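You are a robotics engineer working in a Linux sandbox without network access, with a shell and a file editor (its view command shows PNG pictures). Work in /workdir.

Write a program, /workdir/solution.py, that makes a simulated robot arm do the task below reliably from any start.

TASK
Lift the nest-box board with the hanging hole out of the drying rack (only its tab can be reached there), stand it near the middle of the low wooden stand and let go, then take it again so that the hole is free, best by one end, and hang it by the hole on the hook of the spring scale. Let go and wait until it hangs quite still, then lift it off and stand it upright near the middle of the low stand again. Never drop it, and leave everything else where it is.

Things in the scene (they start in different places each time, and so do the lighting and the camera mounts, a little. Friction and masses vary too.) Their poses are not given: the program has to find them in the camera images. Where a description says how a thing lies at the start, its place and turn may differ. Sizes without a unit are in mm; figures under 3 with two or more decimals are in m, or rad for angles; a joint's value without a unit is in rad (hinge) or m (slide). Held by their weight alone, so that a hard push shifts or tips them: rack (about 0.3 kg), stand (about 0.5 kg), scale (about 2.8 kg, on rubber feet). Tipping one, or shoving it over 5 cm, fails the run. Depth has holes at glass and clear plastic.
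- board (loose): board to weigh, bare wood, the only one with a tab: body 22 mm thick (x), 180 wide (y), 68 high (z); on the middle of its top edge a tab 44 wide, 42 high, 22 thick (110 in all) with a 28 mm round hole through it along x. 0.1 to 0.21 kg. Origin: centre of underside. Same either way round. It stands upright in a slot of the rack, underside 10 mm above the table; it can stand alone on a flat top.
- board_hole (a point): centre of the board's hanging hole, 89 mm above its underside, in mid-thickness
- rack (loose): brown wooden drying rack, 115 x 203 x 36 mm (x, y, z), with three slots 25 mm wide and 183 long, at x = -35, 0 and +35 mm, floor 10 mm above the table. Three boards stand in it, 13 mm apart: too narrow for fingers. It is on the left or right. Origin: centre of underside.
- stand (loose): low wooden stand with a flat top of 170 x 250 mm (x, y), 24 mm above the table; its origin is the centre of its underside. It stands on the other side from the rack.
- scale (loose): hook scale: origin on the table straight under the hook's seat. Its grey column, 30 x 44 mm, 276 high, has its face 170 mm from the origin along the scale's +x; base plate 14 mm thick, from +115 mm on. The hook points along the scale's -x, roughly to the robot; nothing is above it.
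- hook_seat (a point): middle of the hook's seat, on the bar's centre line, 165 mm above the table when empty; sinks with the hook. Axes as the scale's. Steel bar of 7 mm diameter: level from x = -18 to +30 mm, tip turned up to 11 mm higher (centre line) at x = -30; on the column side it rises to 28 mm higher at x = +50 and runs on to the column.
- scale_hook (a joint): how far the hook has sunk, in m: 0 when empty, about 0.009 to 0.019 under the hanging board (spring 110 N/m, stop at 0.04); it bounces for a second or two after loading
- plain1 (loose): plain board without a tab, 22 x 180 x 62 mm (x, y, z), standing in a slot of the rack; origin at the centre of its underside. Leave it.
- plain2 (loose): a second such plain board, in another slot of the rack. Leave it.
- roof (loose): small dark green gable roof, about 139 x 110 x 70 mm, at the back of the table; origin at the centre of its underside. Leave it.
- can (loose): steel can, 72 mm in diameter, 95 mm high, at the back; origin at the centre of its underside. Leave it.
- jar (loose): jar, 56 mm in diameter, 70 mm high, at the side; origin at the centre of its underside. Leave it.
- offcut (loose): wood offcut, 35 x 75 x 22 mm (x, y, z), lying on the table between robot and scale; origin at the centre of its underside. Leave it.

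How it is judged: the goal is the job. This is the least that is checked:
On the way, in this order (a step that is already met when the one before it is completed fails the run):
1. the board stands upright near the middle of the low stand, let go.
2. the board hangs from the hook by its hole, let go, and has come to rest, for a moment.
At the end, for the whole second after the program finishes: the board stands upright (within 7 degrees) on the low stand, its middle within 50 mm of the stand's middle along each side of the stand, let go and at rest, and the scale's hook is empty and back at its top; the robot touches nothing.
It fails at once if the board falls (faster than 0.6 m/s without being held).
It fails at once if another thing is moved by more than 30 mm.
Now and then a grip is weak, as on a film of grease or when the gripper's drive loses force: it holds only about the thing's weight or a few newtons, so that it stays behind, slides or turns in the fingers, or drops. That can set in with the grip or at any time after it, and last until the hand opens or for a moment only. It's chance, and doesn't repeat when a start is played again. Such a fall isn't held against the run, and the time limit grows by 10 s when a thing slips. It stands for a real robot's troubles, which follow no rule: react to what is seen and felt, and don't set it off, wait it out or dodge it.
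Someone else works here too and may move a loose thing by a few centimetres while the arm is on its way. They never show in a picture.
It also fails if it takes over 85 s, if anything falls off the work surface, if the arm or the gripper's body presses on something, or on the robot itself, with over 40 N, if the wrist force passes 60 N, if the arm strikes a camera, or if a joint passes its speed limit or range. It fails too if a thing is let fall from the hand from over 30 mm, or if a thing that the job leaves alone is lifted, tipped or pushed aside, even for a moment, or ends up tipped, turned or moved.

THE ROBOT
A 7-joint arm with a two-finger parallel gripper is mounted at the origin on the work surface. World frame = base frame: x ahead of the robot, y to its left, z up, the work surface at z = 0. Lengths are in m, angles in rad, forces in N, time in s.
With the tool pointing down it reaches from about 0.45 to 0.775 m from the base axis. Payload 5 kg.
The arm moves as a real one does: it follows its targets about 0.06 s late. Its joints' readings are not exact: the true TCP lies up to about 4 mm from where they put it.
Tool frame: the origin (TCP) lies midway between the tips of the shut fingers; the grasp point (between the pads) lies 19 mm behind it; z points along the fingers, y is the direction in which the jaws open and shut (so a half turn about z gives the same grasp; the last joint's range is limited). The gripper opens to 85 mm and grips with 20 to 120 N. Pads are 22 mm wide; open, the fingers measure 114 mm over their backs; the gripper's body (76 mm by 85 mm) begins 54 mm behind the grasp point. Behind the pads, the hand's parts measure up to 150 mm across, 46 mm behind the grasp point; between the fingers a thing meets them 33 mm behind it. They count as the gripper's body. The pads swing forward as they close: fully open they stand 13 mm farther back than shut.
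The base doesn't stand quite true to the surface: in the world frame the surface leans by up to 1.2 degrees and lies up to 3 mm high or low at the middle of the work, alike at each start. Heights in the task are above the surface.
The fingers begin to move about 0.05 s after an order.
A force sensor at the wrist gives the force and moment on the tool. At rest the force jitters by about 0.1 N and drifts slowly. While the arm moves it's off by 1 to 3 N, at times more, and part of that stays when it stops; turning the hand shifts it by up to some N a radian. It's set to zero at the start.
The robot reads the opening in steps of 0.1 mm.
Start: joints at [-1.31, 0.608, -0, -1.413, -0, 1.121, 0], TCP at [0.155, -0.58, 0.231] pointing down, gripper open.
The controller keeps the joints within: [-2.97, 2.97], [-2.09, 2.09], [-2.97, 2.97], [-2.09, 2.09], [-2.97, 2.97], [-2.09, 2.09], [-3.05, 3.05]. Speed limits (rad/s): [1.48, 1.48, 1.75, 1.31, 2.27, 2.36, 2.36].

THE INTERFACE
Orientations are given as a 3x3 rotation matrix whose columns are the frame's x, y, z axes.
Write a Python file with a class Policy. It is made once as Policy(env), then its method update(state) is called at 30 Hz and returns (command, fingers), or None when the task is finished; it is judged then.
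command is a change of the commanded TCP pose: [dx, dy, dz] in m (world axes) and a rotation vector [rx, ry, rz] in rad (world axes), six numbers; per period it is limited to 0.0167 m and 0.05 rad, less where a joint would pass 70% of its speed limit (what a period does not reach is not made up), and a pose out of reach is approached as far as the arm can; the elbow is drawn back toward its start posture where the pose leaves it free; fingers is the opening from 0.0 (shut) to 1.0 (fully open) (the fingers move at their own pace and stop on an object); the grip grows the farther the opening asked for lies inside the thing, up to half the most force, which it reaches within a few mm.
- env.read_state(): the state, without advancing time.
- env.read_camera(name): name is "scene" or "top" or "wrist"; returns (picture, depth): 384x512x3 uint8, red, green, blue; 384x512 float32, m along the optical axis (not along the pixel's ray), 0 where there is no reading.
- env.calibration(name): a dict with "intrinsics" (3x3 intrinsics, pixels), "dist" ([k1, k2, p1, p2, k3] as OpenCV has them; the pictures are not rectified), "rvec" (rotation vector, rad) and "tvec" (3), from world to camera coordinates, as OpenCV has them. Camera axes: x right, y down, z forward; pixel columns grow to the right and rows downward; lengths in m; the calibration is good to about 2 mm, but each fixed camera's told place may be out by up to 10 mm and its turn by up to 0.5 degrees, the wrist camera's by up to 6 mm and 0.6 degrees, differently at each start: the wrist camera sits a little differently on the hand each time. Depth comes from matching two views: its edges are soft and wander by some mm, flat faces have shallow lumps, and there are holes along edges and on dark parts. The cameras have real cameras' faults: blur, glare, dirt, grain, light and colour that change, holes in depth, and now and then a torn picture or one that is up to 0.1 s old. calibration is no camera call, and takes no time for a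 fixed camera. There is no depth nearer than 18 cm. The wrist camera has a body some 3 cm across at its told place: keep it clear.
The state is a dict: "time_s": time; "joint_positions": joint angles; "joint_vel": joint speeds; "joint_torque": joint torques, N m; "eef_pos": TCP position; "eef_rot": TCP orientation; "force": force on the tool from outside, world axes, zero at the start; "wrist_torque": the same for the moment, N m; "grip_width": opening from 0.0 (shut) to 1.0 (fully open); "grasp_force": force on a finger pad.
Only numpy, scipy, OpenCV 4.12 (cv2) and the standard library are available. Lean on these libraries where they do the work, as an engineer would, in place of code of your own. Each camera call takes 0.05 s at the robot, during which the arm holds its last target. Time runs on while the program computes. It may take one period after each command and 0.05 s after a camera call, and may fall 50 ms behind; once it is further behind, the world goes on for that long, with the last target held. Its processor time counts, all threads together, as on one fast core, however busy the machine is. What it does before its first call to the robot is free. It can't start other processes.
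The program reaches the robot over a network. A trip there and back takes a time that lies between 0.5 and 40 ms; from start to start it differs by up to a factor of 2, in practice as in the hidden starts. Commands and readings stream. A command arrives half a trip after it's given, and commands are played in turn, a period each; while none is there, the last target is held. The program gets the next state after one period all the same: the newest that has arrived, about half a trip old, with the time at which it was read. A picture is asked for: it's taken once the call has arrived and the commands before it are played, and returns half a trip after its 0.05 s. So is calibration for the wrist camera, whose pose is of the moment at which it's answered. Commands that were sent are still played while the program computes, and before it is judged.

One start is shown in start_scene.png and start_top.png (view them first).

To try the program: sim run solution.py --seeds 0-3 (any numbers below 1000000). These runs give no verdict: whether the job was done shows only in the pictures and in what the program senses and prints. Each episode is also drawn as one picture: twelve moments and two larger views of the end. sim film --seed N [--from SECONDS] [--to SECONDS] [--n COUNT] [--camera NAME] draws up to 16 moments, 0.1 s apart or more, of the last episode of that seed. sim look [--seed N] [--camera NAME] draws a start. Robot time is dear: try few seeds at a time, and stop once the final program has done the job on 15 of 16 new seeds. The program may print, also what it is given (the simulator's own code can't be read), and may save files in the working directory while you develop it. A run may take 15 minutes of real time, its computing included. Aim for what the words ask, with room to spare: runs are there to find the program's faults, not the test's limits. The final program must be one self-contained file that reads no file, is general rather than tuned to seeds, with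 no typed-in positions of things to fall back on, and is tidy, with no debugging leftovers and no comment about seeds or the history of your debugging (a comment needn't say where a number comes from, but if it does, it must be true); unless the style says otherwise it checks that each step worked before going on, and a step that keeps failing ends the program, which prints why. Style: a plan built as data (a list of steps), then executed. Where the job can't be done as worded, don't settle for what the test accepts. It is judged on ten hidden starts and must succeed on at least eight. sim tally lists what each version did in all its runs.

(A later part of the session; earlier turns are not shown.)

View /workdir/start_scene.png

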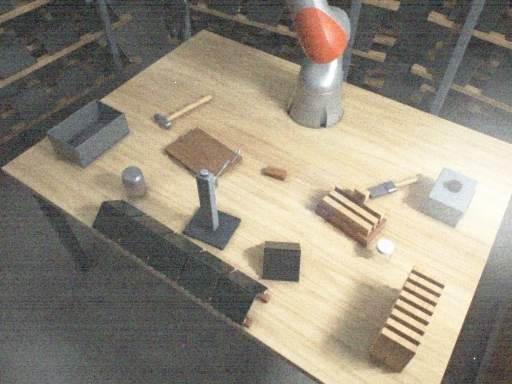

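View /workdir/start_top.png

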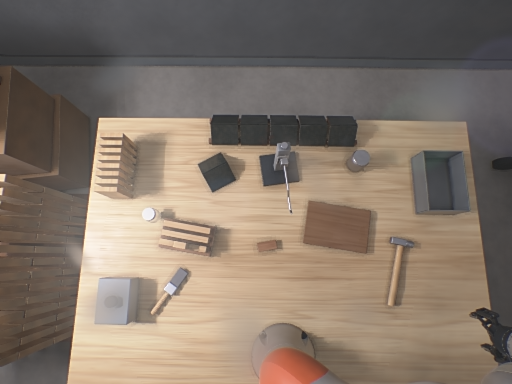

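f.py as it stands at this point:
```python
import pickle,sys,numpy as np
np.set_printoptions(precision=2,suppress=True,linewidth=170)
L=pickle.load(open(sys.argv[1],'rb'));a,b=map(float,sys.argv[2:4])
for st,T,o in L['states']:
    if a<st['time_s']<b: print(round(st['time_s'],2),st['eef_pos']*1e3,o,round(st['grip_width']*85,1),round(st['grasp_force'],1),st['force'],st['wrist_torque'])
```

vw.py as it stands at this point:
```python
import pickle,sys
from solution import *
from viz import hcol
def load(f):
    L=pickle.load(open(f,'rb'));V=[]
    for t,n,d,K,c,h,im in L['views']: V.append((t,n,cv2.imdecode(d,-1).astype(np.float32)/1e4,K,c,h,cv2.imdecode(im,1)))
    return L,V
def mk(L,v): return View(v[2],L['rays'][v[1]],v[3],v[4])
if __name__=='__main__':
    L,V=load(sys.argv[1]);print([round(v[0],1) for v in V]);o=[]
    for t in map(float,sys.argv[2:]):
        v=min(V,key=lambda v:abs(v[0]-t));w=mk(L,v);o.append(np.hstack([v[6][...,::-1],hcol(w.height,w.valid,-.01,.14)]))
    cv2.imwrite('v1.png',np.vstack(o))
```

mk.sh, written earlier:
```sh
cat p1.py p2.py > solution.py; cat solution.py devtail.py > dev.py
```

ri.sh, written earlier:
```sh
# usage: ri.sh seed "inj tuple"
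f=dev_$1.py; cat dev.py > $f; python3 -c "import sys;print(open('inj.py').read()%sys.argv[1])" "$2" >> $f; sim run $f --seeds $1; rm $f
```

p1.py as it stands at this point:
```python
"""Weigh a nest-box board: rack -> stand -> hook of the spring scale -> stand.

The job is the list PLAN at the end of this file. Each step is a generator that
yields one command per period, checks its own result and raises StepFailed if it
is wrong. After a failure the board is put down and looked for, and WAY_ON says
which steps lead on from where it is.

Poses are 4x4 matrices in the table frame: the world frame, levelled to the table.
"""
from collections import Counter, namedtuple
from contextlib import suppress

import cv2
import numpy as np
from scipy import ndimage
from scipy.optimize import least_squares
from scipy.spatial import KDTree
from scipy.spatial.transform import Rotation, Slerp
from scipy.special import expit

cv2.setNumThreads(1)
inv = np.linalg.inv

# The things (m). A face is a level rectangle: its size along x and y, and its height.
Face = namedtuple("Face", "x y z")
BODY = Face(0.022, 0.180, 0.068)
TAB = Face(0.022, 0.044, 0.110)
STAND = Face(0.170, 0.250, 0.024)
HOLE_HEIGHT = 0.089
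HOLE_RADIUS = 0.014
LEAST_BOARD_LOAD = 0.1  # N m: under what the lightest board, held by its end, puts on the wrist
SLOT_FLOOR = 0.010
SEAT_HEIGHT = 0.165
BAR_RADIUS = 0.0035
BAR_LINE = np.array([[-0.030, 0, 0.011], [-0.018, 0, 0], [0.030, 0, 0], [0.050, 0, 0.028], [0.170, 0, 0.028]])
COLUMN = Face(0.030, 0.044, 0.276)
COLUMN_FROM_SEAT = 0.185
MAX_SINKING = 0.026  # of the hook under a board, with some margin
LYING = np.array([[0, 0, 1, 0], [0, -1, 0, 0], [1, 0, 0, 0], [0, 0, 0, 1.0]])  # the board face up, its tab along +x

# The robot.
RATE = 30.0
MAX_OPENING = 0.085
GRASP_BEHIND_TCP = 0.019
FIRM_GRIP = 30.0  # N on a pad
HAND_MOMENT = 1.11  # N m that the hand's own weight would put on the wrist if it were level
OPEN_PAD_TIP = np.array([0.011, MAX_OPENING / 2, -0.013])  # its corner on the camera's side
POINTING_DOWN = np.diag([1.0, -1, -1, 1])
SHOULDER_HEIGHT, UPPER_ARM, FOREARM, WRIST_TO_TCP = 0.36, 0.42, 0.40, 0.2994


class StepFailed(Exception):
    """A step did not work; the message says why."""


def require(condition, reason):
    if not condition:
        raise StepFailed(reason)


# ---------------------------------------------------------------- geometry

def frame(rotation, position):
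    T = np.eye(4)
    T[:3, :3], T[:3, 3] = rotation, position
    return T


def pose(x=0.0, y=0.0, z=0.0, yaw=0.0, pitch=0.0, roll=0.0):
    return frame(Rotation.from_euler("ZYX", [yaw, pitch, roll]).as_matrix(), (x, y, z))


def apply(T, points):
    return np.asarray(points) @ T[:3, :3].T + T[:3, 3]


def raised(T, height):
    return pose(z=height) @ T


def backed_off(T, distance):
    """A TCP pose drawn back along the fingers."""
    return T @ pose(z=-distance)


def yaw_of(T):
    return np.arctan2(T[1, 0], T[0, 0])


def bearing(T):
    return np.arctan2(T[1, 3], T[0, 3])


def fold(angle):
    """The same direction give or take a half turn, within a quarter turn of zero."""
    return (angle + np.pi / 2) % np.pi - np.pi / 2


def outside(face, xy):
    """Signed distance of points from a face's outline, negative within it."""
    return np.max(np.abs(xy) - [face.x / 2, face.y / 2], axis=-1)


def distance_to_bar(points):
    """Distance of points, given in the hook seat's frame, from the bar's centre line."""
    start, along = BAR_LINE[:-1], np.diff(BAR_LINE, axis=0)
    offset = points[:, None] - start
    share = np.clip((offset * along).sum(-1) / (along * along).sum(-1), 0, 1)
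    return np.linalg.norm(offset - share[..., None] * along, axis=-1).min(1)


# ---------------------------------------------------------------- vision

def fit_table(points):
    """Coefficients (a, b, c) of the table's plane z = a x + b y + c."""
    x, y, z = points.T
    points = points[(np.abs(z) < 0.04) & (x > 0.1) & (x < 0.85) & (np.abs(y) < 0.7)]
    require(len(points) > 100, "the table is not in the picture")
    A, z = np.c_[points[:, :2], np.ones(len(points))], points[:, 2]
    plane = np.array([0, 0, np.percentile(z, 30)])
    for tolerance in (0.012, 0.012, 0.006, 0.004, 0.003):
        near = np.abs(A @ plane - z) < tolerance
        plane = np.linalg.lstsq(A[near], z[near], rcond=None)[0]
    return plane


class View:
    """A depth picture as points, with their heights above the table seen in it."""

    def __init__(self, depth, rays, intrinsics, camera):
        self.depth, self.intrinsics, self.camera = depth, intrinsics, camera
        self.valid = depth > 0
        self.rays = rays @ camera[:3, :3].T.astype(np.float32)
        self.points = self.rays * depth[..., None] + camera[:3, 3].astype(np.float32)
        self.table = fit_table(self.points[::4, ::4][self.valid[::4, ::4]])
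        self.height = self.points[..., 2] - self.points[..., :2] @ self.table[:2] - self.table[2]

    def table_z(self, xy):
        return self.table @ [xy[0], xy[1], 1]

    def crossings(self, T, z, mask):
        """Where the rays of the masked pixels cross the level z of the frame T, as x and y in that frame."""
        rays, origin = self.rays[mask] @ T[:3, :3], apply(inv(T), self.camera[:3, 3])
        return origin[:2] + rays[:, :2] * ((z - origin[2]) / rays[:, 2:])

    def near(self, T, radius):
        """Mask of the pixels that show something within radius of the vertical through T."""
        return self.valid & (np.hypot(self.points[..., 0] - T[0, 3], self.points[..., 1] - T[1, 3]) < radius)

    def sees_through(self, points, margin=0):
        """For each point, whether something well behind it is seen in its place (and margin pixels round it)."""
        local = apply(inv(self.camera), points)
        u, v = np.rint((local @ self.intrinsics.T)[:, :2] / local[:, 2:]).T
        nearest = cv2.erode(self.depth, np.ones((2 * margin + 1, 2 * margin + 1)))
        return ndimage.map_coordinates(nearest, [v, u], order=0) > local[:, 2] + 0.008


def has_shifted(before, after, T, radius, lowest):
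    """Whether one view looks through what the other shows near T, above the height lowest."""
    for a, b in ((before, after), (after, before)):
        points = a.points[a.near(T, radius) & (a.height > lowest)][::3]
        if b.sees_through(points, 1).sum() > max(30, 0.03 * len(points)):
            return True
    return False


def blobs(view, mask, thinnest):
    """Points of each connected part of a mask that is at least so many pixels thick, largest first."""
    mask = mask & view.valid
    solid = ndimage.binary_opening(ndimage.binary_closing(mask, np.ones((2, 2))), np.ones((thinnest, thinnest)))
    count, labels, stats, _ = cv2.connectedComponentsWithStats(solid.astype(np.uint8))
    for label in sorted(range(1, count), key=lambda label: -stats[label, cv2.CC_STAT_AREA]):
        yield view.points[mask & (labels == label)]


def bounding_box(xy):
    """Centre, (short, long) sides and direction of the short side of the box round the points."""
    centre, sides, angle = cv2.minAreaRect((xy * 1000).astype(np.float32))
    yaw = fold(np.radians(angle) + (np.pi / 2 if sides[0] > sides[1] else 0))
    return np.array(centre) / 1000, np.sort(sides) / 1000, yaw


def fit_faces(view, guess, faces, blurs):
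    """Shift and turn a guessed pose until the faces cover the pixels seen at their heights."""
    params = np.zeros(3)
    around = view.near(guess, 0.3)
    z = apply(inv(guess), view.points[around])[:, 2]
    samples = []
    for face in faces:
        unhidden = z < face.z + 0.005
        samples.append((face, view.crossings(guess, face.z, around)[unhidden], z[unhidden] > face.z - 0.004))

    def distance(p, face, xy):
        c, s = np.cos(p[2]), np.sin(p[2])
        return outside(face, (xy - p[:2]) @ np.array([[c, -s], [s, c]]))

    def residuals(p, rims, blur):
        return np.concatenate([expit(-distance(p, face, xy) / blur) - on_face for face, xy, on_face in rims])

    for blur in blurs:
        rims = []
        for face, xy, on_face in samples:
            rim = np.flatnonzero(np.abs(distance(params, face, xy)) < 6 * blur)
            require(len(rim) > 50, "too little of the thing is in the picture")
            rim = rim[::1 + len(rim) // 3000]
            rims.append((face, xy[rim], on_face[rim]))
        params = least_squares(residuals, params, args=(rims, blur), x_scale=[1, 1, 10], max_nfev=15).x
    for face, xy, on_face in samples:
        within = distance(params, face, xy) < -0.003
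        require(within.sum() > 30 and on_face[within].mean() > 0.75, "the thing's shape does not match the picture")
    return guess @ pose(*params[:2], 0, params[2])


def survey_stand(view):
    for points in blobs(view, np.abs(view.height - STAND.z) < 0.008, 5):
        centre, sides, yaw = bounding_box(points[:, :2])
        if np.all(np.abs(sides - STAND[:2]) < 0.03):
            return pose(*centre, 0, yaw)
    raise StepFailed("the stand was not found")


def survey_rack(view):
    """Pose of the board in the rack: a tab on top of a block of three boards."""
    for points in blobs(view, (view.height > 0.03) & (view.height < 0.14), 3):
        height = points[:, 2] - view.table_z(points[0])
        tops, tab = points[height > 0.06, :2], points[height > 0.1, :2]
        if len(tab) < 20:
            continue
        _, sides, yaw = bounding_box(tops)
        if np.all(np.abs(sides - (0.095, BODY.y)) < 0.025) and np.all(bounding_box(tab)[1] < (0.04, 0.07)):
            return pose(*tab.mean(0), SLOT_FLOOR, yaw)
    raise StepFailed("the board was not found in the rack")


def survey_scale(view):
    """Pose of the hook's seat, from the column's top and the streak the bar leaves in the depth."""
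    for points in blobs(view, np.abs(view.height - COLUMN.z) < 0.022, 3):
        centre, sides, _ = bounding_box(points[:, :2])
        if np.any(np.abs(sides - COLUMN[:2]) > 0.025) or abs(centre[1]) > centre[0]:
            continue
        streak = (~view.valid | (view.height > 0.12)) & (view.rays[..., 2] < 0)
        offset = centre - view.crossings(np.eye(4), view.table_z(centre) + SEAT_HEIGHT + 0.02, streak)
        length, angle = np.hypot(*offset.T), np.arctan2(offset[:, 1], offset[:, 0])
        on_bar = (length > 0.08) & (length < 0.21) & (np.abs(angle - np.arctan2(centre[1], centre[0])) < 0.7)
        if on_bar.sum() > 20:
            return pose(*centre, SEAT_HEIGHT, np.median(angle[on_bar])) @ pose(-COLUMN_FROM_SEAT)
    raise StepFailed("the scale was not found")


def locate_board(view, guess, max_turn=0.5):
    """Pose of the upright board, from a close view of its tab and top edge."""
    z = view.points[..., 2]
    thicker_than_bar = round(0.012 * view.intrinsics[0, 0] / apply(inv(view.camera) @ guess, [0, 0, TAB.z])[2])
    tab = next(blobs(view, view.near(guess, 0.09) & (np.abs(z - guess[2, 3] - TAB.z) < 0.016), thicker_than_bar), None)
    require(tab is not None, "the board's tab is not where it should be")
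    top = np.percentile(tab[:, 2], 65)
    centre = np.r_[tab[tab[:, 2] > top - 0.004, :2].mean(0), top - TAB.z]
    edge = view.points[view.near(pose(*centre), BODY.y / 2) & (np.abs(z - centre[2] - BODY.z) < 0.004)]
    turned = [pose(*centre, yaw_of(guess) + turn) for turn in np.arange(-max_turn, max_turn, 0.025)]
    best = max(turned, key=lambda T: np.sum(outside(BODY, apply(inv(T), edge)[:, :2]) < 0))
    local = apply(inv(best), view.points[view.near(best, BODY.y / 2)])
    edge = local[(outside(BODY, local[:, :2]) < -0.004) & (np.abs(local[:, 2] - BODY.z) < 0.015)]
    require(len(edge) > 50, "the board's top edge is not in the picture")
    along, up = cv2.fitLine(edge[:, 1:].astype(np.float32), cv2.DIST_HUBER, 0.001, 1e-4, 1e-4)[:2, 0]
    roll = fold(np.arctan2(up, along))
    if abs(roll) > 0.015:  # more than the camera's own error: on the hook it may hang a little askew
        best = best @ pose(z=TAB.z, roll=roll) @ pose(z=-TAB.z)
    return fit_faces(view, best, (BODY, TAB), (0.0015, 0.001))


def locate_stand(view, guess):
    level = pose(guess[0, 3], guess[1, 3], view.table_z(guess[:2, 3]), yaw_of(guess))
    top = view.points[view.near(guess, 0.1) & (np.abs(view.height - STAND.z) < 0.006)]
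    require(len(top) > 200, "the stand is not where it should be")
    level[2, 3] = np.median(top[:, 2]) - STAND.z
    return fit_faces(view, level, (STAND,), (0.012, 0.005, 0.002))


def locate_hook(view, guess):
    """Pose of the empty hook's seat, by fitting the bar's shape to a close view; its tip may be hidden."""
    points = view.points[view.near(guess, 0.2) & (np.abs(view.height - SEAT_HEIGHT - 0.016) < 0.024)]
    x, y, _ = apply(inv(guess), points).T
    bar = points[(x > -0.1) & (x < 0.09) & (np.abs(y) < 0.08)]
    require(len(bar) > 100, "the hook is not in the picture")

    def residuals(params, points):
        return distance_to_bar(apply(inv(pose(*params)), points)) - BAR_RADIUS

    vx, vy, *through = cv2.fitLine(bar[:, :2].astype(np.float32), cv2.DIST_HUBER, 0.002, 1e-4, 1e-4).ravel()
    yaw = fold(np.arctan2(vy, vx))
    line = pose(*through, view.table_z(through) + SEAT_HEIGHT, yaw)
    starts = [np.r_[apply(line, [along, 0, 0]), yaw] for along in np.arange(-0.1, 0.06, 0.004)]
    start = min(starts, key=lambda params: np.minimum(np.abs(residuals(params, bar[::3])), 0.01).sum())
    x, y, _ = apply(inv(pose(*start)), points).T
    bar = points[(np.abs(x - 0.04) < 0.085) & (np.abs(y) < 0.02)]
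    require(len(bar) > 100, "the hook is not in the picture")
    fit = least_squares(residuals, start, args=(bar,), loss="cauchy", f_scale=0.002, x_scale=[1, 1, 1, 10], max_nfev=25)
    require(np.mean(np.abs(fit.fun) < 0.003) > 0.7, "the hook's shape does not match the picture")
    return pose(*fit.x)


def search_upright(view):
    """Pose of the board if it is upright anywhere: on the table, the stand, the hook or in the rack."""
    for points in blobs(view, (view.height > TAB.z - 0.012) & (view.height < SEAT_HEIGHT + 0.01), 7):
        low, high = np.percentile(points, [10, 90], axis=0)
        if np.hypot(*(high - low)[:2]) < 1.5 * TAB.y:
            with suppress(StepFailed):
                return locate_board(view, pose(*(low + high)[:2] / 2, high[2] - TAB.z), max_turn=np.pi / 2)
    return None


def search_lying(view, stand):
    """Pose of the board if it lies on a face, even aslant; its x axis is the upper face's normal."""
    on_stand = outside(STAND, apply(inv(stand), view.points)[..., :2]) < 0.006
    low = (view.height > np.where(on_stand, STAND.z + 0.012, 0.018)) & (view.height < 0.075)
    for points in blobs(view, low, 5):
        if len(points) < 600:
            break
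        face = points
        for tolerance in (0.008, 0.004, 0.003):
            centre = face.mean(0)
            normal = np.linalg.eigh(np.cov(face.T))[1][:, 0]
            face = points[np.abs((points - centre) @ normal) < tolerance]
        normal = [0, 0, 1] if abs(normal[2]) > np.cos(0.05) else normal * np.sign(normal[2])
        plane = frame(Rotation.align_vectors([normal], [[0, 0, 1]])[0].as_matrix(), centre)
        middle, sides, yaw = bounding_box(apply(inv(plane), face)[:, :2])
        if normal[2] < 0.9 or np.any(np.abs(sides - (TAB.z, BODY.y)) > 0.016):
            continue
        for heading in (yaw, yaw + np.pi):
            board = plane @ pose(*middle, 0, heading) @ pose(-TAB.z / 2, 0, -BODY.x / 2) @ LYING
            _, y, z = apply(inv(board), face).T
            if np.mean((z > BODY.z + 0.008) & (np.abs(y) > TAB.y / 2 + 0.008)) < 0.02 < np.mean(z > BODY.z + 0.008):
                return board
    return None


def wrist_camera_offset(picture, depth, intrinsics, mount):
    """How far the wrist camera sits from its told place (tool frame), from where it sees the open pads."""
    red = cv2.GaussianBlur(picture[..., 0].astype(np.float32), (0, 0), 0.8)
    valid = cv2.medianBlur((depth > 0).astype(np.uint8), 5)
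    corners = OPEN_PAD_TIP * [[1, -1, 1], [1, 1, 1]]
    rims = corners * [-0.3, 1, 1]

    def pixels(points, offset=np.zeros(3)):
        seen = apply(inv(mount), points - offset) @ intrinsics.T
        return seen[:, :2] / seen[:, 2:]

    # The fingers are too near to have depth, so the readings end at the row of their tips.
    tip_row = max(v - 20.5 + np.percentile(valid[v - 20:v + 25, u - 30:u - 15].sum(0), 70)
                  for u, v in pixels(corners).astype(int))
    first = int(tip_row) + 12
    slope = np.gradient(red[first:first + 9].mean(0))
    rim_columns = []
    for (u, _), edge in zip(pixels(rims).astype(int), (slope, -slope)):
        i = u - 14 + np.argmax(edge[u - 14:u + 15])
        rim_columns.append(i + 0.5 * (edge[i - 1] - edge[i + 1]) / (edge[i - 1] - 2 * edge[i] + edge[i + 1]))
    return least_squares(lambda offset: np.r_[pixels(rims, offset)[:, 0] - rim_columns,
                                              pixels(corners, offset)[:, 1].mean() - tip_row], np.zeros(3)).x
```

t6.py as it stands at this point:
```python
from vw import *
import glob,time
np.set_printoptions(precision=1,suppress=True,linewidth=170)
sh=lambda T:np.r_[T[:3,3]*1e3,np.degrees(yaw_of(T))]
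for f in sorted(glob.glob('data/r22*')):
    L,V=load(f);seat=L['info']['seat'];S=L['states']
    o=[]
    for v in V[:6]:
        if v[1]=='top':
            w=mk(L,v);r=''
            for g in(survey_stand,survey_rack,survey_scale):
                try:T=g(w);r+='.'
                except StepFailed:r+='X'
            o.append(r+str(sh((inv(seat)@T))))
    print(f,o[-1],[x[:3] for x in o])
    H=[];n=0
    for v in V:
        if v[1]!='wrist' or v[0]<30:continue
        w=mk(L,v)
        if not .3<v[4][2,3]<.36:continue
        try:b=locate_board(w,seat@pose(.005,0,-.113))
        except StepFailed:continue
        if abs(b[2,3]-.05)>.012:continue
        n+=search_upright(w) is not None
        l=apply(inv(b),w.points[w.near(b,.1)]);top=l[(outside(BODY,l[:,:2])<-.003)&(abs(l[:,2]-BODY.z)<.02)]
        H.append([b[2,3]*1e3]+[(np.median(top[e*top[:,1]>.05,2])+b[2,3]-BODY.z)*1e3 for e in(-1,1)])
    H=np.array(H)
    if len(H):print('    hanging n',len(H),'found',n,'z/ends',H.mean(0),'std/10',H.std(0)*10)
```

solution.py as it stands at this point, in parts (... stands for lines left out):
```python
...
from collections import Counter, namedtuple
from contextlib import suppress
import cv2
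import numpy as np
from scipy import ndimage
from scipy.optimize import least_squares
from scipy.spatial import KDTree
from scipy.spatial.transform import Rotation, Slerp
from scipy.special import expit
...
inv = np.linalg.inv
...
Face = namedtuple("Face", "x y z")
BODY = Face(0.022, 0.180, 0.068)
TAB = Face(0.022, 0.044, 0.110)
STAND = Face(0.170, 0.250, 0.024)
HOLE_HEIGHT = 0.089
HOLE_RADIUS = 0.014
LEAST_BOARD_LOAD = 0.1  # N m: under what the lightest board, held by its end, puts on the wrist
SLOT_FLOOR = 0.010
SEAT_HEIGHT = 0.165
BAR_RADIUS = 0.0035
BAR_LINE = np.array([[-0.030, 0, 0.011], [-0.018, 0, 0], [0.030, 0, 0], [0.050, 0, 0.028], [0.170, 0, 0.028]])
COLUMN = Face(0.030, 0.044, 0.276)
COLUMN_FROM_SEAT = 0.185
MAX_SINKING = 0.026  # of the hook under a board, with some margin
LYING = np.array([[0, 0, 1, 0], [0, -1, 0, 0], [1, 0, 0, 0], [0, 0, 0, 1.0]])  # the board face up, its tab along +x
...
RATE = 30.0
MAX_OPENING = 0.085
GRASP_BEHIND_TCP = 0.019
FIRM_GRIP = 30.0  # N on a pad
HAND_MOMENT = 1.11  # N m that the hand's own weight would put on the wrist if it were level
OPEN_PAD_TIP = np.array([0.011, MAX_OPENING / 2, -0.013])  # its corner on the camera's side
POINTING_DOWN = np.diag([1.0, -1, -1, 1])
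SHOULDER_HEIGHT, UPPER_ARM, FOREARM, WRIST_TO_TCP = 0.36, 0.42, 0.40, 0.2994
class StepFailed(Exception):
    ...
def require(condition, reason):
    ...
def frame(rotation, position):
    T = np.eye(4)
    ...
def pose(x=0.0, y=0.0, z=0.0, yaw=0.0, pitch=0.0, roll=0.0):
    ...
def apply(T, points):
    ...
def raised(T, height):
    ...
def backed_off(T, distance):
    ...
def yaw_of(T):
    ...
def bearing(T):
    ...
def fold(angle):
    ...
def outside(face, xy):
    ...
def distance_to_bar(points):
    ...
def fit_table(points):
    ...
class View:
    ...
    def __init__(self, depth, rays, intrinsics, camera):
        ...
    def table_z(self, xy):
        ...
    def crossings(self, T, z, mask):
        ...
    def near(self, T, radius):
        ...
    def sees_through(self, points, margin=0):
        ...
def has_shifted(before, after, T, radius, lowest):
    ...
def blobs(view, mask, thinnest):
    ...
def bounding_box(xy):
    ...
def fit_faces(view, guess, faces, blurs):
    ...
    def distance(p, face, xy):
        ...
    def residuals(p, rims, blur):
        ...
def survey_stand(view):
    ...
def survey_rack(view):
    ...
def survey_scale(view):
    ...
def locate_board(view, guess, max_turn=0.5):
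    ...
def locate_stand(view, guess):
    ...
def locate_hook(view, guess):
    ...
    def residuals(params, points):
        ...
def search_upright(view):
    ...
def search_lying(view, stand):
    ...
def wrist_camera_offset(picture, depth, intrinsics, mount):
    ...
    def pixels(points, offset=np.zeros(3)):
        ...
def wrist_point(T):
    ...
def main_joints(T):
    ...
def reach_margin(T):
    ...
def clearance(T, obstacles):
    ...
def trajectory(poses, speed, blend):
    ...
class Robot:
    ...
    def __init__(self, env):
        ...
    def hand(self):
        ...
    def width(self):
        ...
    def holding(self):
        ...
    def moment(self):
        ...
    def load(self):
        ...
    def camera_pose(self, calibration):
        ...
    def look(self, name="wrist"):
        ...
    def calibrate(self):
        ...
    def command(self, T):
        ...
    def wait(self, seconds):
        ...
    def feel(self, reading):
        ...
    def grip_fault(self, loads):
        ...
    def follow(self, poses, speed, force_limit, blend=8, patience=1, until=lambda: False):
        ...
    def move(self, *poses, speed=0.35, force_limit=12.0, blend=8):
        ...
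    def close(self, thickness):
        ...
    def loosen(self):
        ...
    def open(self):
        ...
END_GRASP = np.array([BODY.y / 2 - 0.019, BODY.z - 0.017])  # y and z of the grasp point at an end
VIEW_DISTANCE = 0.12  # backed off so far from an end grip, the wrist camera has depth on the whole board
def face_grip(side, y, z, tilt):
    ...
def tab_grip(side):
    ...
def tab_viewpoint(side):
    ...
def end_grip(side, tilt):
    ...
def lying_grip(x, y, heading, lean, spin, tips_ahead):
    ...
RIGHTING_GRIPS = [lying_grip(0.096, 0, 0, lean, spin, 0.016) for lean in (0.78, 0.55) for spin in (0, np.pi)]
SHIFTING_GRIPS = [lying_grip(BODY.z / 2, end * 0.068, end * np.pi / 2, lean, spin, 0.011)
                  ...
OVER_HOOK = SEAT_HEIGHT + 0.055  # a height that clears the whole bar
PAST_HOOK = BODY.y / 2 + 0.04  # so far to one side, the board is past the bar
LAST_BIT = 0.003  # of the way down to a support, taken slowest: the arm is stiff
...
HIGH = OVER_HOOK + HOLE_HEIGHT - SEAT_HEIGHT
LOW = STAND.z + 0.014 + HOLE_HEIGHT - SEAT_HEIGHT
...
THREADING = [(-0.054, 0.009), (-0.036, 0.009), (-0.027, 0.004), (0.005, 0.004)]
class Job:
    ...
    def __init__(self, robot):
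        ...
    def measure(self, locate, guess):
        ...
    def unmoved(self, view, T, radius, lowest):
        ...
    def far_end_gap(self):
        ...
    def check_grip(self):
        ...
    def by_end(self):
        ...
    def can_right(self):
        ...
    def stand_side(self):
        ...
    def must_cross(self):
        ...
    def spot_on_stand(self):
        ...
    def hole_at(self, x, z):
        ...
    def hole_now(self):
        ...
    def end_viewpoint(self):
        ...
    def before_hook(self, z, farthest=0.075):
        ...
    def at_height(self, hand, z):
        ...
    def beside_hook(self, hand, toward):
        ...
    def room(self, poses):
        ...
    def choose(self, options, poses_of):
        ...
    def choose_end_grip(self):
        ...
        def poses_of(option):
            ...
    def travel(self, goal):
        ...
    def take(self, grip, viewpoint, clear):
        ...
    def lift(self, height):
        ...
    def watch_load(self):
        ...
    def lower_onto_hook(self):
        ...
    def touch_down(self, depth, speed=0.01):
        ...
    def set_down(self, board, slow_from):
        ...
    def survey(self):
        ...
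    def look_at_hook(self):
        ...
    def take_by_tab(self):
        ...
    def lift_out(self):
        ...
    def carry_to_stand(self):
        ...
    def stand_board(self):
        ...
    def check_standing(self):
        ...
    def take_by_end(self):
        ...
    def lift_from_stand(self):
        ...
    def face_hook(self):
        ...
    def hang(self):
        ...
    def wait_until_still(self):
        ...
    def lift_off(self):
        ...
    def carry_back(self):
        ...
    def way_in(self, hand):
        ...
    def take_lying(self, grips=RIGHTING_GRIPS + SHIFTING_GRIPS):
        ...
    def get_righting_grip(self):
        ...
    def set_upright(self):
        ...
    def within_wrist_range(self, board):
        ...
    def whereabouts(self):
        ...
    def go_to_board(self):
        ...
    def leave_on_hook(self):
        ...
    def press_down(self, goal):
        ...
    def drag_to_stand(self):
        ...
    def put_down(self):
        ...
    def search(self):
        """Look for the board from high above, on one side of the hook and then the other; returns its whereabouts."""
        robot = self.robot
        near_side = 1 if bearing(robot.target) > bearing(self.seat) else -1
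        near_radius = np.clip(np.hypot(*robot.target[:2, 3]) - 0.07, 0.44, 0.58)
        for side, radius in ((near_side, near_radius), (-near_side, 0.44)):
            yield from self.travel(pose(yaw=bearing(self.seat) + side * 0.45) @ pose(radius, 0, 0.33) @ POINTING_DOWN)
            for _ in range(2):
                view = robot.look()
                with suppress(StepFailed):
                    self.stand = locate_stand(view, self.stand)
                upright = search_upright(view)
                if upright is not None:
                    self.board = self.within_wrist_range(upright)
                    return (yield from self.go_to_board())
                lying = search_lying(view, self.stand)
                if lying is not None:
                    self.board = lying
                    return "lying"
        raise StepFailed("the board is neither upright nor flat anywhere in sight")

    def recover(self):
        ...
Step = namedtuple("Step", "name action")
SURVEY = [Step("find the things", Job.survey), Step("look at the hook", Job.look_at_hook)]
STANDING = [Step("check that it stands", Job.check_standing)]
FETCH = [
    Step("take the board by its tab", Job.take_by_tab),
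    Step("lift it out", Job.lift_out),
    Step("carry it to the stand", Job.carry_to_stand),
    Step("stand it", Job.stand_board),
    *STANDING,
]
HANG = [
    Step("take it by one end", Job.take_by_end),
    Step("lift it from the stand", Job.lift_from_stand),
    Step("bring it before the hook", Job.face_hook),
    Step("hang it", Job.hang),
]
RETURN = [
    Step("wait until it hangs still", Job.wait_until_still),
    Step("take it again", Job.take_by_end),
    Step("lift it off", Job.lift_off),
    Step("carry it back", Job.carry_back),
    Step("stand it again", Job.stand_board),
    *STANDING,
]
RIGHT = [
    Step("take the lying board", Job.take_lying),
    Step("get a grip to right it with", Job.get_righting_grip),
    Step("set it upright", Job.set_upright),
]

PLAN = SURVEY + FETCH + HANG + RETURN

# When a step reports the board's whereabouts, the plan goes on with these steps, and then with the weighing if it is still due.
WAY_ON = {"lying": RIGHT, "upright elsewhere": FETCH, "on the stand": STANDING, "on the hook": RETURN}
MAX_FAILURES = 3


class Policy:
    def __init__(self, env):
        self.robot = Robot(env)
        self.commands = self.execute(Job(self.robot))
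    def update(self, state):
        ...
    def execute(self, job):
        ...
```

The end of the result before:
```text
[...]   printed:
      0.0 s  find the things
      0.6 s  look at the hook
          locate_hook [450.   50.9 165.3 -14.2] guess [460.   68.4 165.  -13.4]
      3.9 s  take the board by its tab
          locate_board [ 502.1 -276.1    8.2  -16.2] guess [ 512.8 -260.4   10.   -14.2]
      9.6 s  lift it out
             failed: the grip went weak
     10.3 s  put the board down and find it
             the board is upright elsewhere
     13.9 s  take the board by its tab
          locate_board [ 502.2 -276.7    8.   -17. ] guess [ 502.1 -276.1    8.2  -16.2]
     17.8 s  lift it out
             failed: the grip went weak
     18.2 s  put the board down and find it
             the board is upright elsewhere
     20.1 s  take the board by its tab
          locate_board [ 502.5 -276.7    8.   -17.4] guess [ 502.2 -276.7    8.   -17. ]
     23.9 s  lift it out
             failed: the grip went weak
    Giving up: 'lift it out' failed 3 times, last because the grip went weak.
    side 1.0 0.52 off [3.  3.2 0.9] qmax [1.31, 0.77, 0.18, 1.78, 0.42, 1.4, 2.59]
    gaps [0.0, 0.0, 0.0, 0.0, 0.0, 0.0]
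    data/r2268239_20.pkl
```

```bash
cd /workdir; for w in "9.3 10.9" "17.6 18.8" "23.7 26"; do python3 f.py data/r2268239_20.pkl $w; echo; done; python3 vw.py data/r2268239_20.pkl 9.6 17.8 23.9
```

View /workdir/v1.png

```text
9.32 [ 501.28 -276.39   76.72] 0.0 51.4 0.0 [ 0.29  0.15 -0.46] [-0.01  0.03 -0.01]
9.35 [ 501.29 -276.39   76.72] 0.0 46.3 0.0 [ 0.36  0.19 -0.19] [-0.01  0.02  0.01]
9.38 [ 501.29 -276.39   76.72] 0.0 41.2 0.0 [ 0.41  0.15 -0.44] [-0.01  0.02 -0.  ]
9.42 [ 501.28 -276.39   76.72] 0.0 36.0 0.0 [ 0.61  0.11 -0.31] [-0.01  0.02 -0.  ]
9.45 [ 501.29 -276.39   76.72] 0.0 30.8 0.0 [ 0.46  0.15 -0.03] [-0.01  0.02 -0.  ]
9.48 [ 501.29 -276.39   76.72] 0.0 25.4 0.0 [ 0.33  0.23 -0.22] [-0.01  0.03 -0.  ]
9.52 [ 501.3  -276.4    76.75] 0.0 21.2 58.1 [-0.55  0.94 10.01] [0.27 0.54 0.08]
9.55 [ 501.36 -276.43   76.84] 0.0 21.0 58.4 [0.15 0.41 2.56] [0.05 0.18 0.01]
9.58 [ 501.35 -276.43   76.84] 0.0 21.0 58.4 [0.2  0.22 3.35] [0.03 0.14 0.02]
9.62 [ 501.35 -276.43   76.84] 0.0 21.0 58.4 [0.3  0.44 3.42] [0.04 0.14 0.02]
9.89 [ 501.32 -276.49   76.84] 0.0 21.0 58.4 [-0.48 -0.14  3.66] [-0.12  0.23  0.  ]
9.93 [ 501.31 -276.49   76.85] 0.0 21.0 58.4 [ 0.09 -0.86  1.88] [-0.15  0.19  0.02]
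9.96 [ 501.28 -276.41   76.93] 0.0 21.0 58.5 [ 0.61  0.2  -1.9 ] [-0.01  0.03 -0.  ]
9.99 [ 501.26 -276.34   77.2 ] 0.0 21.0 58.5 [ 0.26  0.22 -2.2 ] [-0.01  0.03 -0.01]
10.03 [ 501.21 -276.34   77.74] 0.0 21.0 58.5 [ 0.45  0.3  -1.79] [-0.01  0.03 -0.01]
10.06 [ 501.18 -276.35   78.54] 0.0 21.0 58.5 [ 0.35  0.26 -2.37] [-0.01  0.02 -0.01]
10.09 [ 501.17 -276.35   79.61] 0.0 21.0 58.6 [ 0.23  0.12 -1.87] [-0.01  0.02 -0.01]
10.12 [ 501.15 -276.35   80.93] 0.0 21.0 58.7 [-0.05 -0.15 -1.8 ] [-0.01  0.03 -0.01]
10.16 [ 501.13 -276.36   82.5 ] 0.0 21.0 58.7 [-0.14 -0.17 -1.86] [-0.02  0.03 -0.01]
10.19 [ 501.12 -276.37   84.31] 0.0 21.3 35.9 [-0.11 -0.16 -1.5 ] [-0.01  0.02  0.  ]
10.22 [ 501.11 -276.38   86.26] 0.0 21.4 27.7 [-0.42 -0.46 -1.4 ] [-0.    0.02 -0.01]
10.26 [ 501.11 -276.4    88.24] 0.0 21.6 25.4 [-0.83 -0.49 -1.36] [-0.01  0.03 -0.  ]
10.29 [ 501.12 -276.43   90.12] 0.0 21.6 24.9 [-0.02 -0.55 -1.17] [-0.01  0.02 -0.  ]
10.32 [ 501.13 -276.45   91.7 ] 0.0 21.6 24.7 [ 0.18 -0.42 -0.57] [-0.02  0.01 -0.01]
10.36 [ 501.15 -276.47   92.9 ] 0.0 21.6 24.6 [-0.17 -0.18 -0.62] [-0.01  0.02 -0.01]
10.39 [ 501.16 -276.48   93.66] 0.0 21.6 24.6 [-0.02 -0.32 -0.6 ] [-0.01  0.03 -0.01]
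10.43 [ 501.16 -276.49   94.01] 0.0 21.6 24.6 [ 0.39 -0.01 -1.01] [-0.02  0.02 -0.  ]
10.46 [ 501.14 -276.48   94.11] 0.0 21.6 24.6 [ 0.47  0.04 -0.82] [-0.01  0.03  0.  ]
10.49 [ 501.11 -276.46   94.11] 0.0 21.6 24.6 [-0.16 -0.2  -1.52] [-0.03  0.02 -0.  ]
10.53 [ 501.09 -276.45   94.1 ] 0.0 21.6 24.6 [ 0.04  0.06 -1.52] [-0.01  0.03 -0.  ]
10.56 [ 501.08 -276.44   94.08] 0.0 21.6 24.6 [ 0.09  0.25 -1.51] [-0.01  0.02 -0.  ]
10.59 [ 501.08 -276.44   94.07] 0.0 21.6 24.6 [-0.05  0.22 -1.51] [-0.02  0.02 -0.  ]
10.62 [ 501.1  -276.45   94.  ] 0.0 21.6 24.6 [ 0.18  0.14 -1.38] [-0.01  0.02 -0.  ]
10.66 [ 501.09 -276.45   93.85] 0.0 21.6 24.6 [-0.1  -0.05 -1.01] [-0.01  0.02 -0.  ]
10.69 [ 501.1  -276.44   93.61] 0.0 21.6 24.6 [ 0.33  0.04 -1.07] [-0.02  0.01  0.  ]
10.72 [ 501.09 -276.44   93.3 ] 0.0 21.6 24.6 [ 0.44 -0.   -1.62] [-0.01  0.03  0.  ]
10.76 [ 501.09 -276.43   92.97] 0.0 21.6 24.6 [ 0.23  0.43 -1.43] [-0.01  0.02  0.  ]
10.79 [ 501.09 -276.43   92.64] 0.0 21.6 24.6 [ 0.05  0.34 -1.86] [-0.01  0.02 -0.  ]
10.82 [ 501.09 -276.43   92.3 ] 0.0 21.6 24.6 [-0.11  0.25 -1.67] [-0.02  0.02  0.01]
10.86 [ 501.09 -276.42   91.96] 0.0 21.6 24.6 [ 0.25  0.21 -1.68] [-0.02  0.02  0.  ]
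10.89 [ 501.09 -276.43   91.63] 0.0 21.6 24.6 [-0.01  0.38 -1.37] [-0.01  0.02  0.  ]

17.63 [ 501.41 -276.9    76.58] 0.0 30.8 0.0 [ 0.14  0.03 -0.12] [-0.    0.02 -0.01]
17.67 [ 501.41 -276.9    76.58] 0.0 25.4 0.0 [ 0.27 -0.21 -0.1 ] [-0.01  0.03  0.  ]
17.7 [ 501.41 -276.91   76.61] 0.0 21.2 58.2 [-1.52  1.28 12.22] [0.25 0.66 0.14]
17.73 [ 501.5  -276.96   76.73] 0.0 21.0 58.3 [-0.47  0.13  3.57] [0.07 0.21 0.04]
17.77 [ 501.49 -276.96   76.72] 0.0 21.0 58.3 [-0.29  0.37  4.66] [0.05 0.18 0.07]
17.8 [ 501.5  -276.96   76.73] 0.0 21.0 58.3 [-0.38  0.13  4.93] [0.05 0.17 0.05]
18.07 [ 501.39 -276.92   76.59] 0.0 21.6 19.4 [-0.2  -0.06  0.1 ] [-0.03  0.12  0.1 ]
18.11 [ 501.38 -276.91   76.6 ] 0.0 21.6 19.4 [-0.21 -0.24 -1.16] [-0.02  0.08  0.1 ]
18.14 [ 501.34 -276.88   76.68] 0.0 21.6 19.3 [ 0.15  0.16 -1.88] [-0.    0.07  0.1 ]
18.18 [ 501.34 -276.88   76.83] 0.0 21.6 19.3 [ 0.18 -0.19 -1.91] [-0.    0.08  0.1 ]
18.21 [ 501.35 -276.87   76.98] 0.0 21.6 19.3 [ 0.07  0.16 -1.24] [0.01 0.09 0.1 ]
18.24 [ 501.34 -276.87   77.08] 0.0 21.6 19.3 [-0.22 -0.13 -1.43] [-0.   0.1  0.1]
18.27 [ 501.34 -276.88   77.14] 0.0 21.6 19.3 [-0.35 -0.04 -1.61] [0.   0.1  0.09]
18.31 [ 501.34 -276.87   77.15] 0.0 21.6 19.3 [-0.29  0.14 -1.82] [0.   0.09 0.1 ]
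18.34 [ 501.34 -276.87   77.15] 0.0 21.6 19.3 [ 0.13 -0.05 -1.63] [0.   0.09 0.09]
18.38 [ 501.34 -276.88   77.15] 0.0 21.6 19.3 [-0.03  0.18 -1.65] [-0.    0.09  0.09]
18.41 [ 501.34 -276.87   77.15] 0.0 21.6 19.3 [ 0.02  0.16 -1.71] [-0.01  0.09  0.1 ]
18.44 [ 501.35 -276.88   77.14] 0.0 21.6 19.3 [-0.16  0.28 -1.51] [0.   0.1  0.09]
18.48 [ 501.38 -276.89   77.09] 0.0 21.6 19.3 [-0.14  0.1  -0.88] [0.  0.1 0.1]
18.51 [ 501.38 -276.89   76.96] 0.0 21.6 19.3 [-0.07 -0.04 -0.69] [0.   0.09 0.09]
18.54 [ 501.38 -276.89   76.72] 0.0 21.6 19.3 [-0.08 -0.1  -1.05] [0.02 0.09 0.09]
18.57 [ 501.39 -276.89   76.43] 0.0 21.6 19.0 [-0.26  0.06  1.52] [0.03 0.15 0.1 ]
18.61 [ 501.41 -276.9    76.15] 0.0 21.6 18.8 [-0.04 -0.21  1.34] [0.02 0.18 0.1 ]
18.64 [ 501.38 -276.89   75.97] 0.0 21.6 18.6 [ 0.18 -0.16  0.03] [-0.03  0.05  0.11]
18.68 [ 501.32 -276.85   76.19] 0.0 21.6 18.3 [ 0.34 -0.06 -1.76] [-0.01  0.    0.09]
18.71 [ 501.33 -276.86   76.48] 0.0 21.6 18.3 [ 0.22 -0.02 -1.42] [0.01 0.09 0.1 ]
18.74 [ 501.34 -276.86   76.62] 0.0 21.6 18.3 [ 0.16  0.24 -1.23] [0.01 0.09 0.1 ]
18.77 [ 501.33 -276.86   76.67] 0.0 21.6 18.3 [-0.07  0.1  -1.65] [-0.01  0.08  0.1 ]

23.72 [ 501.66 -276.91   76.6 ] 0.0 41.2 0.0 [ 0.33  0.34 -0.15] [-0.01  0.01  0.  ]
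23.75 [ 501.66 -276.91   76.6 ] 0.0 36.0 0.0 [ 0.4   0.19 -0.01] [-0.01  0.02 -0.  ]
23.78 [ 501.66 -276.91   76.6 ] 0.0 30.8 0.0 [ 0.6   0.17 -0.19] [-0.    0.02 -0.  ]
23.82 [ 501.66 -276.91   76.6 ] 0.0 25.4 0.0 [ 0.37  0.26 -0.3 ] [0.   0.02 0.  ]
23.85 [ 501.66 -276.91   76.62] 0.0 21.2 58.3 [-0.95  1.67 11.34] [0.48 0.84 0.29]
23.88 [ 501.68 -276.94   76.74] 0.0 21.0 58.3 [-0.81  0.49  4.69] [0.1  0.45 0.22]
23.92 [ 501.68 -276.94   76.73] 0.0 21.0 58.3 [-1.02  0.68  5.23] [0.09 0.4  0.2 ]
23.95 [ 501.68 -276.94   76.73] 0.0 21.0 58.3 [-0.9   0.79  5.58] [0.1 0.4 0.2]
24.23 [ 501.62 -276.93   76.59] 0.0 21.8 7.7 [-0.   -0.05 -0.21] [-0.08  0.14  0.11]
24.26 [ 501.61 -276.92   76.61] 0.0 21.8 7.6 [ 0.11 -0.24 -1.06] [-0.05  0.12  0.1 ]
24.29 [ 501.58 -276.9    76.7 ] 0.0 21.8 7.6 [ 0.16  0.42 -1.3 ] [0.01 0.12 0.11]
24.32 [ 501.59 -276.88   76.86] 0.0 21.8 7.5 [ 0.39  0.18 -1.31] [0.01 0.14 0.09]

[0.0, 0.0, 0.0, 3.9, 3.9, 6.3, 6.3, 7.6, 8.7, 9.6, 9.6, 14.5, 14.5, 15.8, 16.9, 17.8, 17.8, 20.7, 20.7, 22.0, 23.0, 23.9, 23.9]
```

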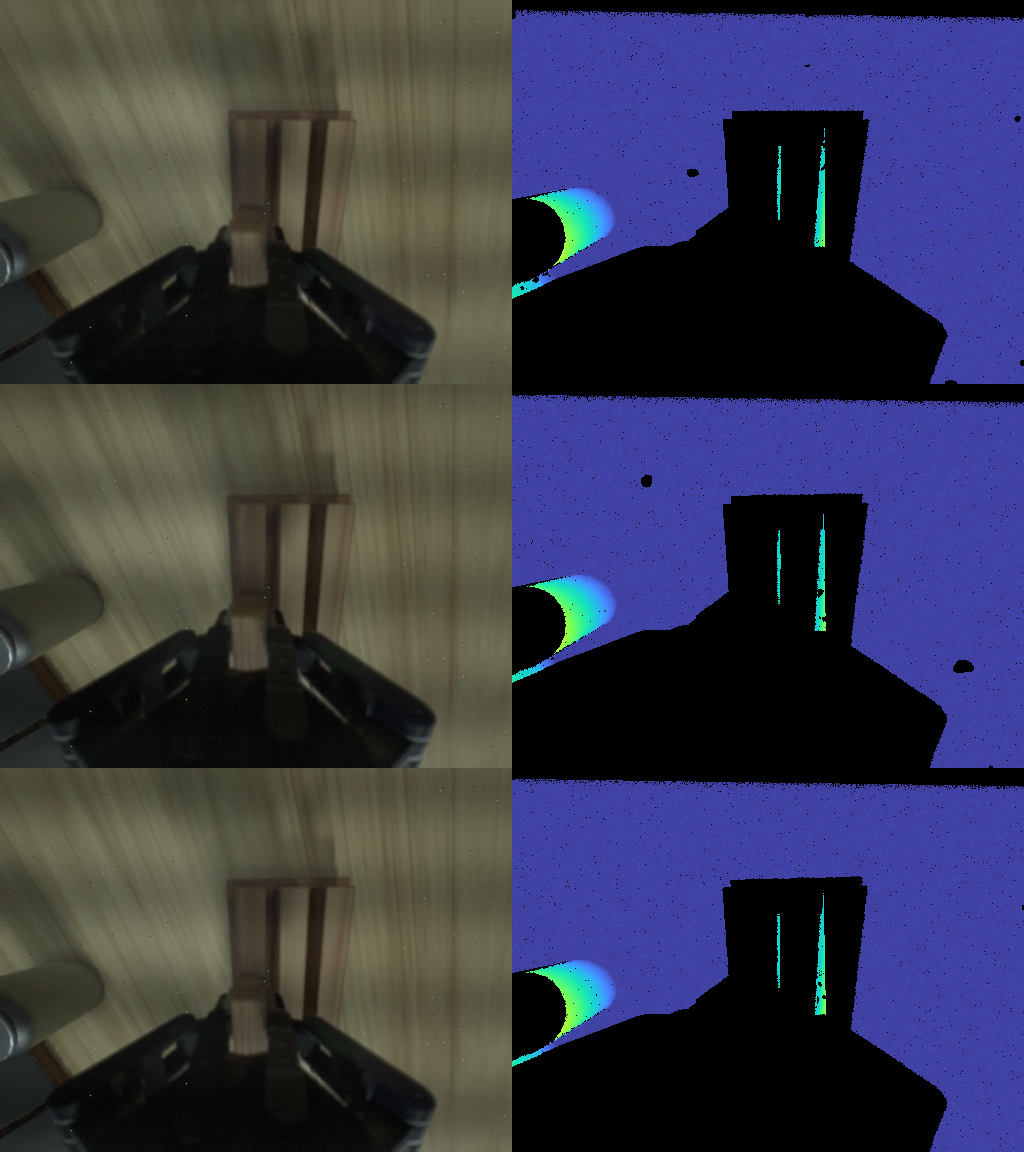

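```bash
cd /workdir; python3 - <<'E'
def rep(s,a,b):
    assert s.count(a)==1,(s.count(a),a);return s.replace(a,b)
def between(s,a,b,new):
    i=s.index(a);j=s.index(b,i);return s[:i]+new+s[j:]
s=open('p1.py').read()
s=between(s,"        within = distance(params, face, xy) < -0.003","    return guess @ pose(*params",'''        beyond = distance(params, face, xy)
        within, round_it = on_face[beyond < -0.003], on_face[(beyond > 0.004) & (beyond < 0.01)]
        require(len(within) > 20 and within.mean() > 0.75 and round_it.sum() <= 0.35 * len(round_it),
                "the thing's shape does not match the picture")
''')
s=between(s,"def search_upright(","def search_lying(",'''def search_upright(view, likely):
    """Pose of the board if it is upright: at one of the likely poses, or wherever something has its tab's size."""
    guesses = list(likely)
    for points in blobs(view, (view.height > TAB.z - 0.012) & (view.height < TAB.z + STAND.z + 0.012), 5):
        low, high = np.percentile(points, [10, 90], axis=0)
        if np.hypot(*(high - low)[:2]) < 1.5 * TAB.y:
            guesses.append(pose(*(low + high)[:2] / 2, high[2] - TAB.z))
    for guess in guesses:
        with suppress(StepFailed):
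            return locate_board(view, guess, max_turn=np.pi / 2)
    return None


''')
s=rep(s,"    thicker_than_bar = round(0.012 * view.intrinsics[0, 0] / apply(inv(view.camera) @ guess, [0, 0, TAB.z])[2])\n",
"    depth = max(apply(inv(view.camera) @ guess, [0, 0, TAB.z])[2], 0.15)\n    thicker_than_bar = round(0.012 * view.intrinsics[0, 0] / depth)\n")
open('p1.py','w').write(s)
s=open('p2.py').read()
s=rep(s,"upright = search_upright(view)","upright = search_upright(view, [self.hole_at(THREADING[-1][0], -HOLE_RADIUS - MAX_SINKING / 2)])")
s=rep(s,"MAX_FAILURES = 3","MAX_FAILURES = 5")
open('p2.py','w').write(s)
E
sh mk.sh; sed -i 's/n+=search_upright(w) is not None/n+=search_upright(w,[seat@pose(.005,0,-.116)]) is not None/' t6.py; python3 t6.py | grep -v '^data'; F='^shift\|locate_stand\|^ *shift\|drawn\|1 run'
sh ri.sh 17 "('wait until it hangs still',0.5,'fail',0)" | grep -v "$F";  sh ri.sh 19 "('carry it back',0.6,'grease',0.45)" | grep -v "$F"
```

```text
    hanging n 12 found 12 z/ends [50.7 50.3 51.2] std/10 [0.3 4.7 5.2]
    hanging n 36 found 36 z/ends [49.1 49.  49. ] std/10 [1.  2.9 2.9]
    hanging n 13 found 13 z/ends [53.3 53.1 53.1] std/10 [0.5 0.6 1. ]
    hanging n 14 found 14 z/ends [48.7 47.7 49.2] std/10 [0.4 0.9 0.5]
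    hanging n 12 found 12 z/ends [49.2 48.  49.9] std/10 [0.6 0.7 0.4]
    hanging n 14 found 14 z/ends [51.  51.2 51.2] std/10 [0.4 0.5 0.5]
    hanging n 13 found 13 z/ends [49.9 49.9 49.9] std/10 [0.3 0.6 0.6]
    hanging n 12 found 12 z/ends [54.2 54.1 54.1] std/10 [0.4 0.5 0.5]
    hanging n 14 found 14 z/ends [55.3 55.2 55.2] std/10 [0.5 0.6 0.9]
seed 17: ran (63.55 s, 2.12 s of it while the program computed)
  peaks (forces smoothed over 0.04 s; joint_speed as a share of its limit): {'wrist_N': 16.68, 'joint_speed': 0.64}
  printed:
      0.0 s  find the things
      0.6 s  look at the hook
          locate_hook [421.1 -24.4 163.1 -15.3] guess [410.9  -7.  165.  -14.6]
      3.8 s  take the board by its tab
          locate_board [469.8 267.2   7.1  -5.5] guess [461.1 282.4  10.   -4.8]
      8.9 s  lift it out
     10.7 s  carry it to the stand
     13.3 s  stand it
     19.9 s  check that it stands
          locate_board [ 423.2 -276.2   22.6  -31.7] guess [ 423.9 -275.8   21.8  -31.5]
     19.9 s  take it by one end
          locate_board [ 423.1 -276.3   22.6  -32. ] guess [ 423.2 -276.2   22.6  -31.7]
     24.4 s  lift it from the stand
     25.5 s  bring it before the hook
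          locate_hook [421.1 -23.5 163.1 -16. ] guess [421.1 -24.4 163.1 -15.3]
     30.7 s  hang it
     35.2 s  wait until it hangs still
       >>> inject fail 35.725
             failed: injected
     37.6 s  put the board down and find it
             the board is on the hook
     44.6 s  wait until it hangs still
          locate_board [426.6 -23.1  49.6 -16. ] guess [425.6 -22.3  49.  -16.5]
             the board hangs still; the hook has sunk 14 mm
     46.0 s  take it again
          locate_board [426.5 -23.2  49.5 -16.3] guess [426.6 -23.1  49.6 -16. ]
     50.0 s  lift it off
     53.6 s  carry it back
     57.8 s  stand it again
     61.3 s  check that it stands
          locate_board [ 423.3 -276.7   22.6  -31.6] guess [ 423.3 -276.9   22.6  -31.4]
    Done: the board was weighed and stands on the stand.
    side 1.0 0.35 off [-2.2  0.9  4.9] qmax [1.31, 0.79, 0.34, 2.06, 0.37, 1.3, 2.51]
    gaps [0.0, 0.0, 0.0, 0.0, 0.0, 0.0, 0.0, 0.0, 0.0, 0.0, 0.3, 0.2, 0.2]
    data/r2269783_21.pkl
seed 19: ran (61.4 s, 1.93 s of it while the program computed)
  peaks (forces smoothed over 0.04 s; joint_speed as a share of its limit): {'wrist_N': 9.48, 'joint_speed': 0.69}
  printed:
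      0.0 s  find the things
      0.6 s  look at the hook
          locate_hook [450.   50.9 165.3 -14.2] guess [460.   68.4 165.  -13.4]
      3.9 s  take the board by its tab
          locate_board [ 502.1 -276.3    8.1  -16.2] guess [ 512.8 -260.4   10.   -14.2]
      9.6 s  lift it out
     11.4 s  carry it to the stand
     14.2 s  stand it
     21.0 s  check that it stands
          locate_board [479.6 303.4  23.1  32.1] guess [479.9 303.   21.1  32.3]
     21.0 s  take it by one end
          locate_board [479.7 303.2  23.2  32.2] guess [479.6 303.4  23.1  32.1]
     25.4 s  lift it from the stand
             failed: the grip went weak
     25.8 s  put the board down and find it
             the board is on the stand
     27.6 s  check that it stands
          locate_board [479.8 303.   23.1  31.3] guess [479.7 303.2  22.9  32.2]
     28.2 s  take it by one end
          locate_board [479.9 303.   23.1  31.5] guess [479.8 303.   23.1  31.3]
     32.4 s  lift it from the stand
     33.5 s  bring it before the hook
     36.8 s  hang it
     41.3 s  wait until it hangs still
          locate_board [456.2  51.8  55.8 -14.6] guess [454.9  49.6  56.8 -14.2]
             the board hangs still; the hook has sunk 10 mm
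     43.8 s  take it again
          locate_board [456.   52.   55.7 -14.4] guess [456.2  51.8  55.8 -14.6]
     47.8 s  lift it off
     51.4 s  carry it back
       >>> inject grease 52.0083
             failed: the grip went weak
     52.6 s  put the board down and find it
             the board is on the stand
     58.5 s  check that it stands
          locate_board [480.5 300.7  23.2  31.5] guess [480.7 300.9  22.9  32. ]
    Done: the board was weighed and stands on the stand.
    side 1.0 0.52 off [3.  3.2 0.9] qmax [1.31, 0.94, 0.35, 1.82, 0.48, 1.4, 2.59]
    gaps [0.0, 0.0, 0.0, 0.0, 0.0, 0.0, 0.0, 0.0, 0.0, 0.0, 0.3, 0.7, 1.0, 0.7]
    data/r2270444_22.pkl
```

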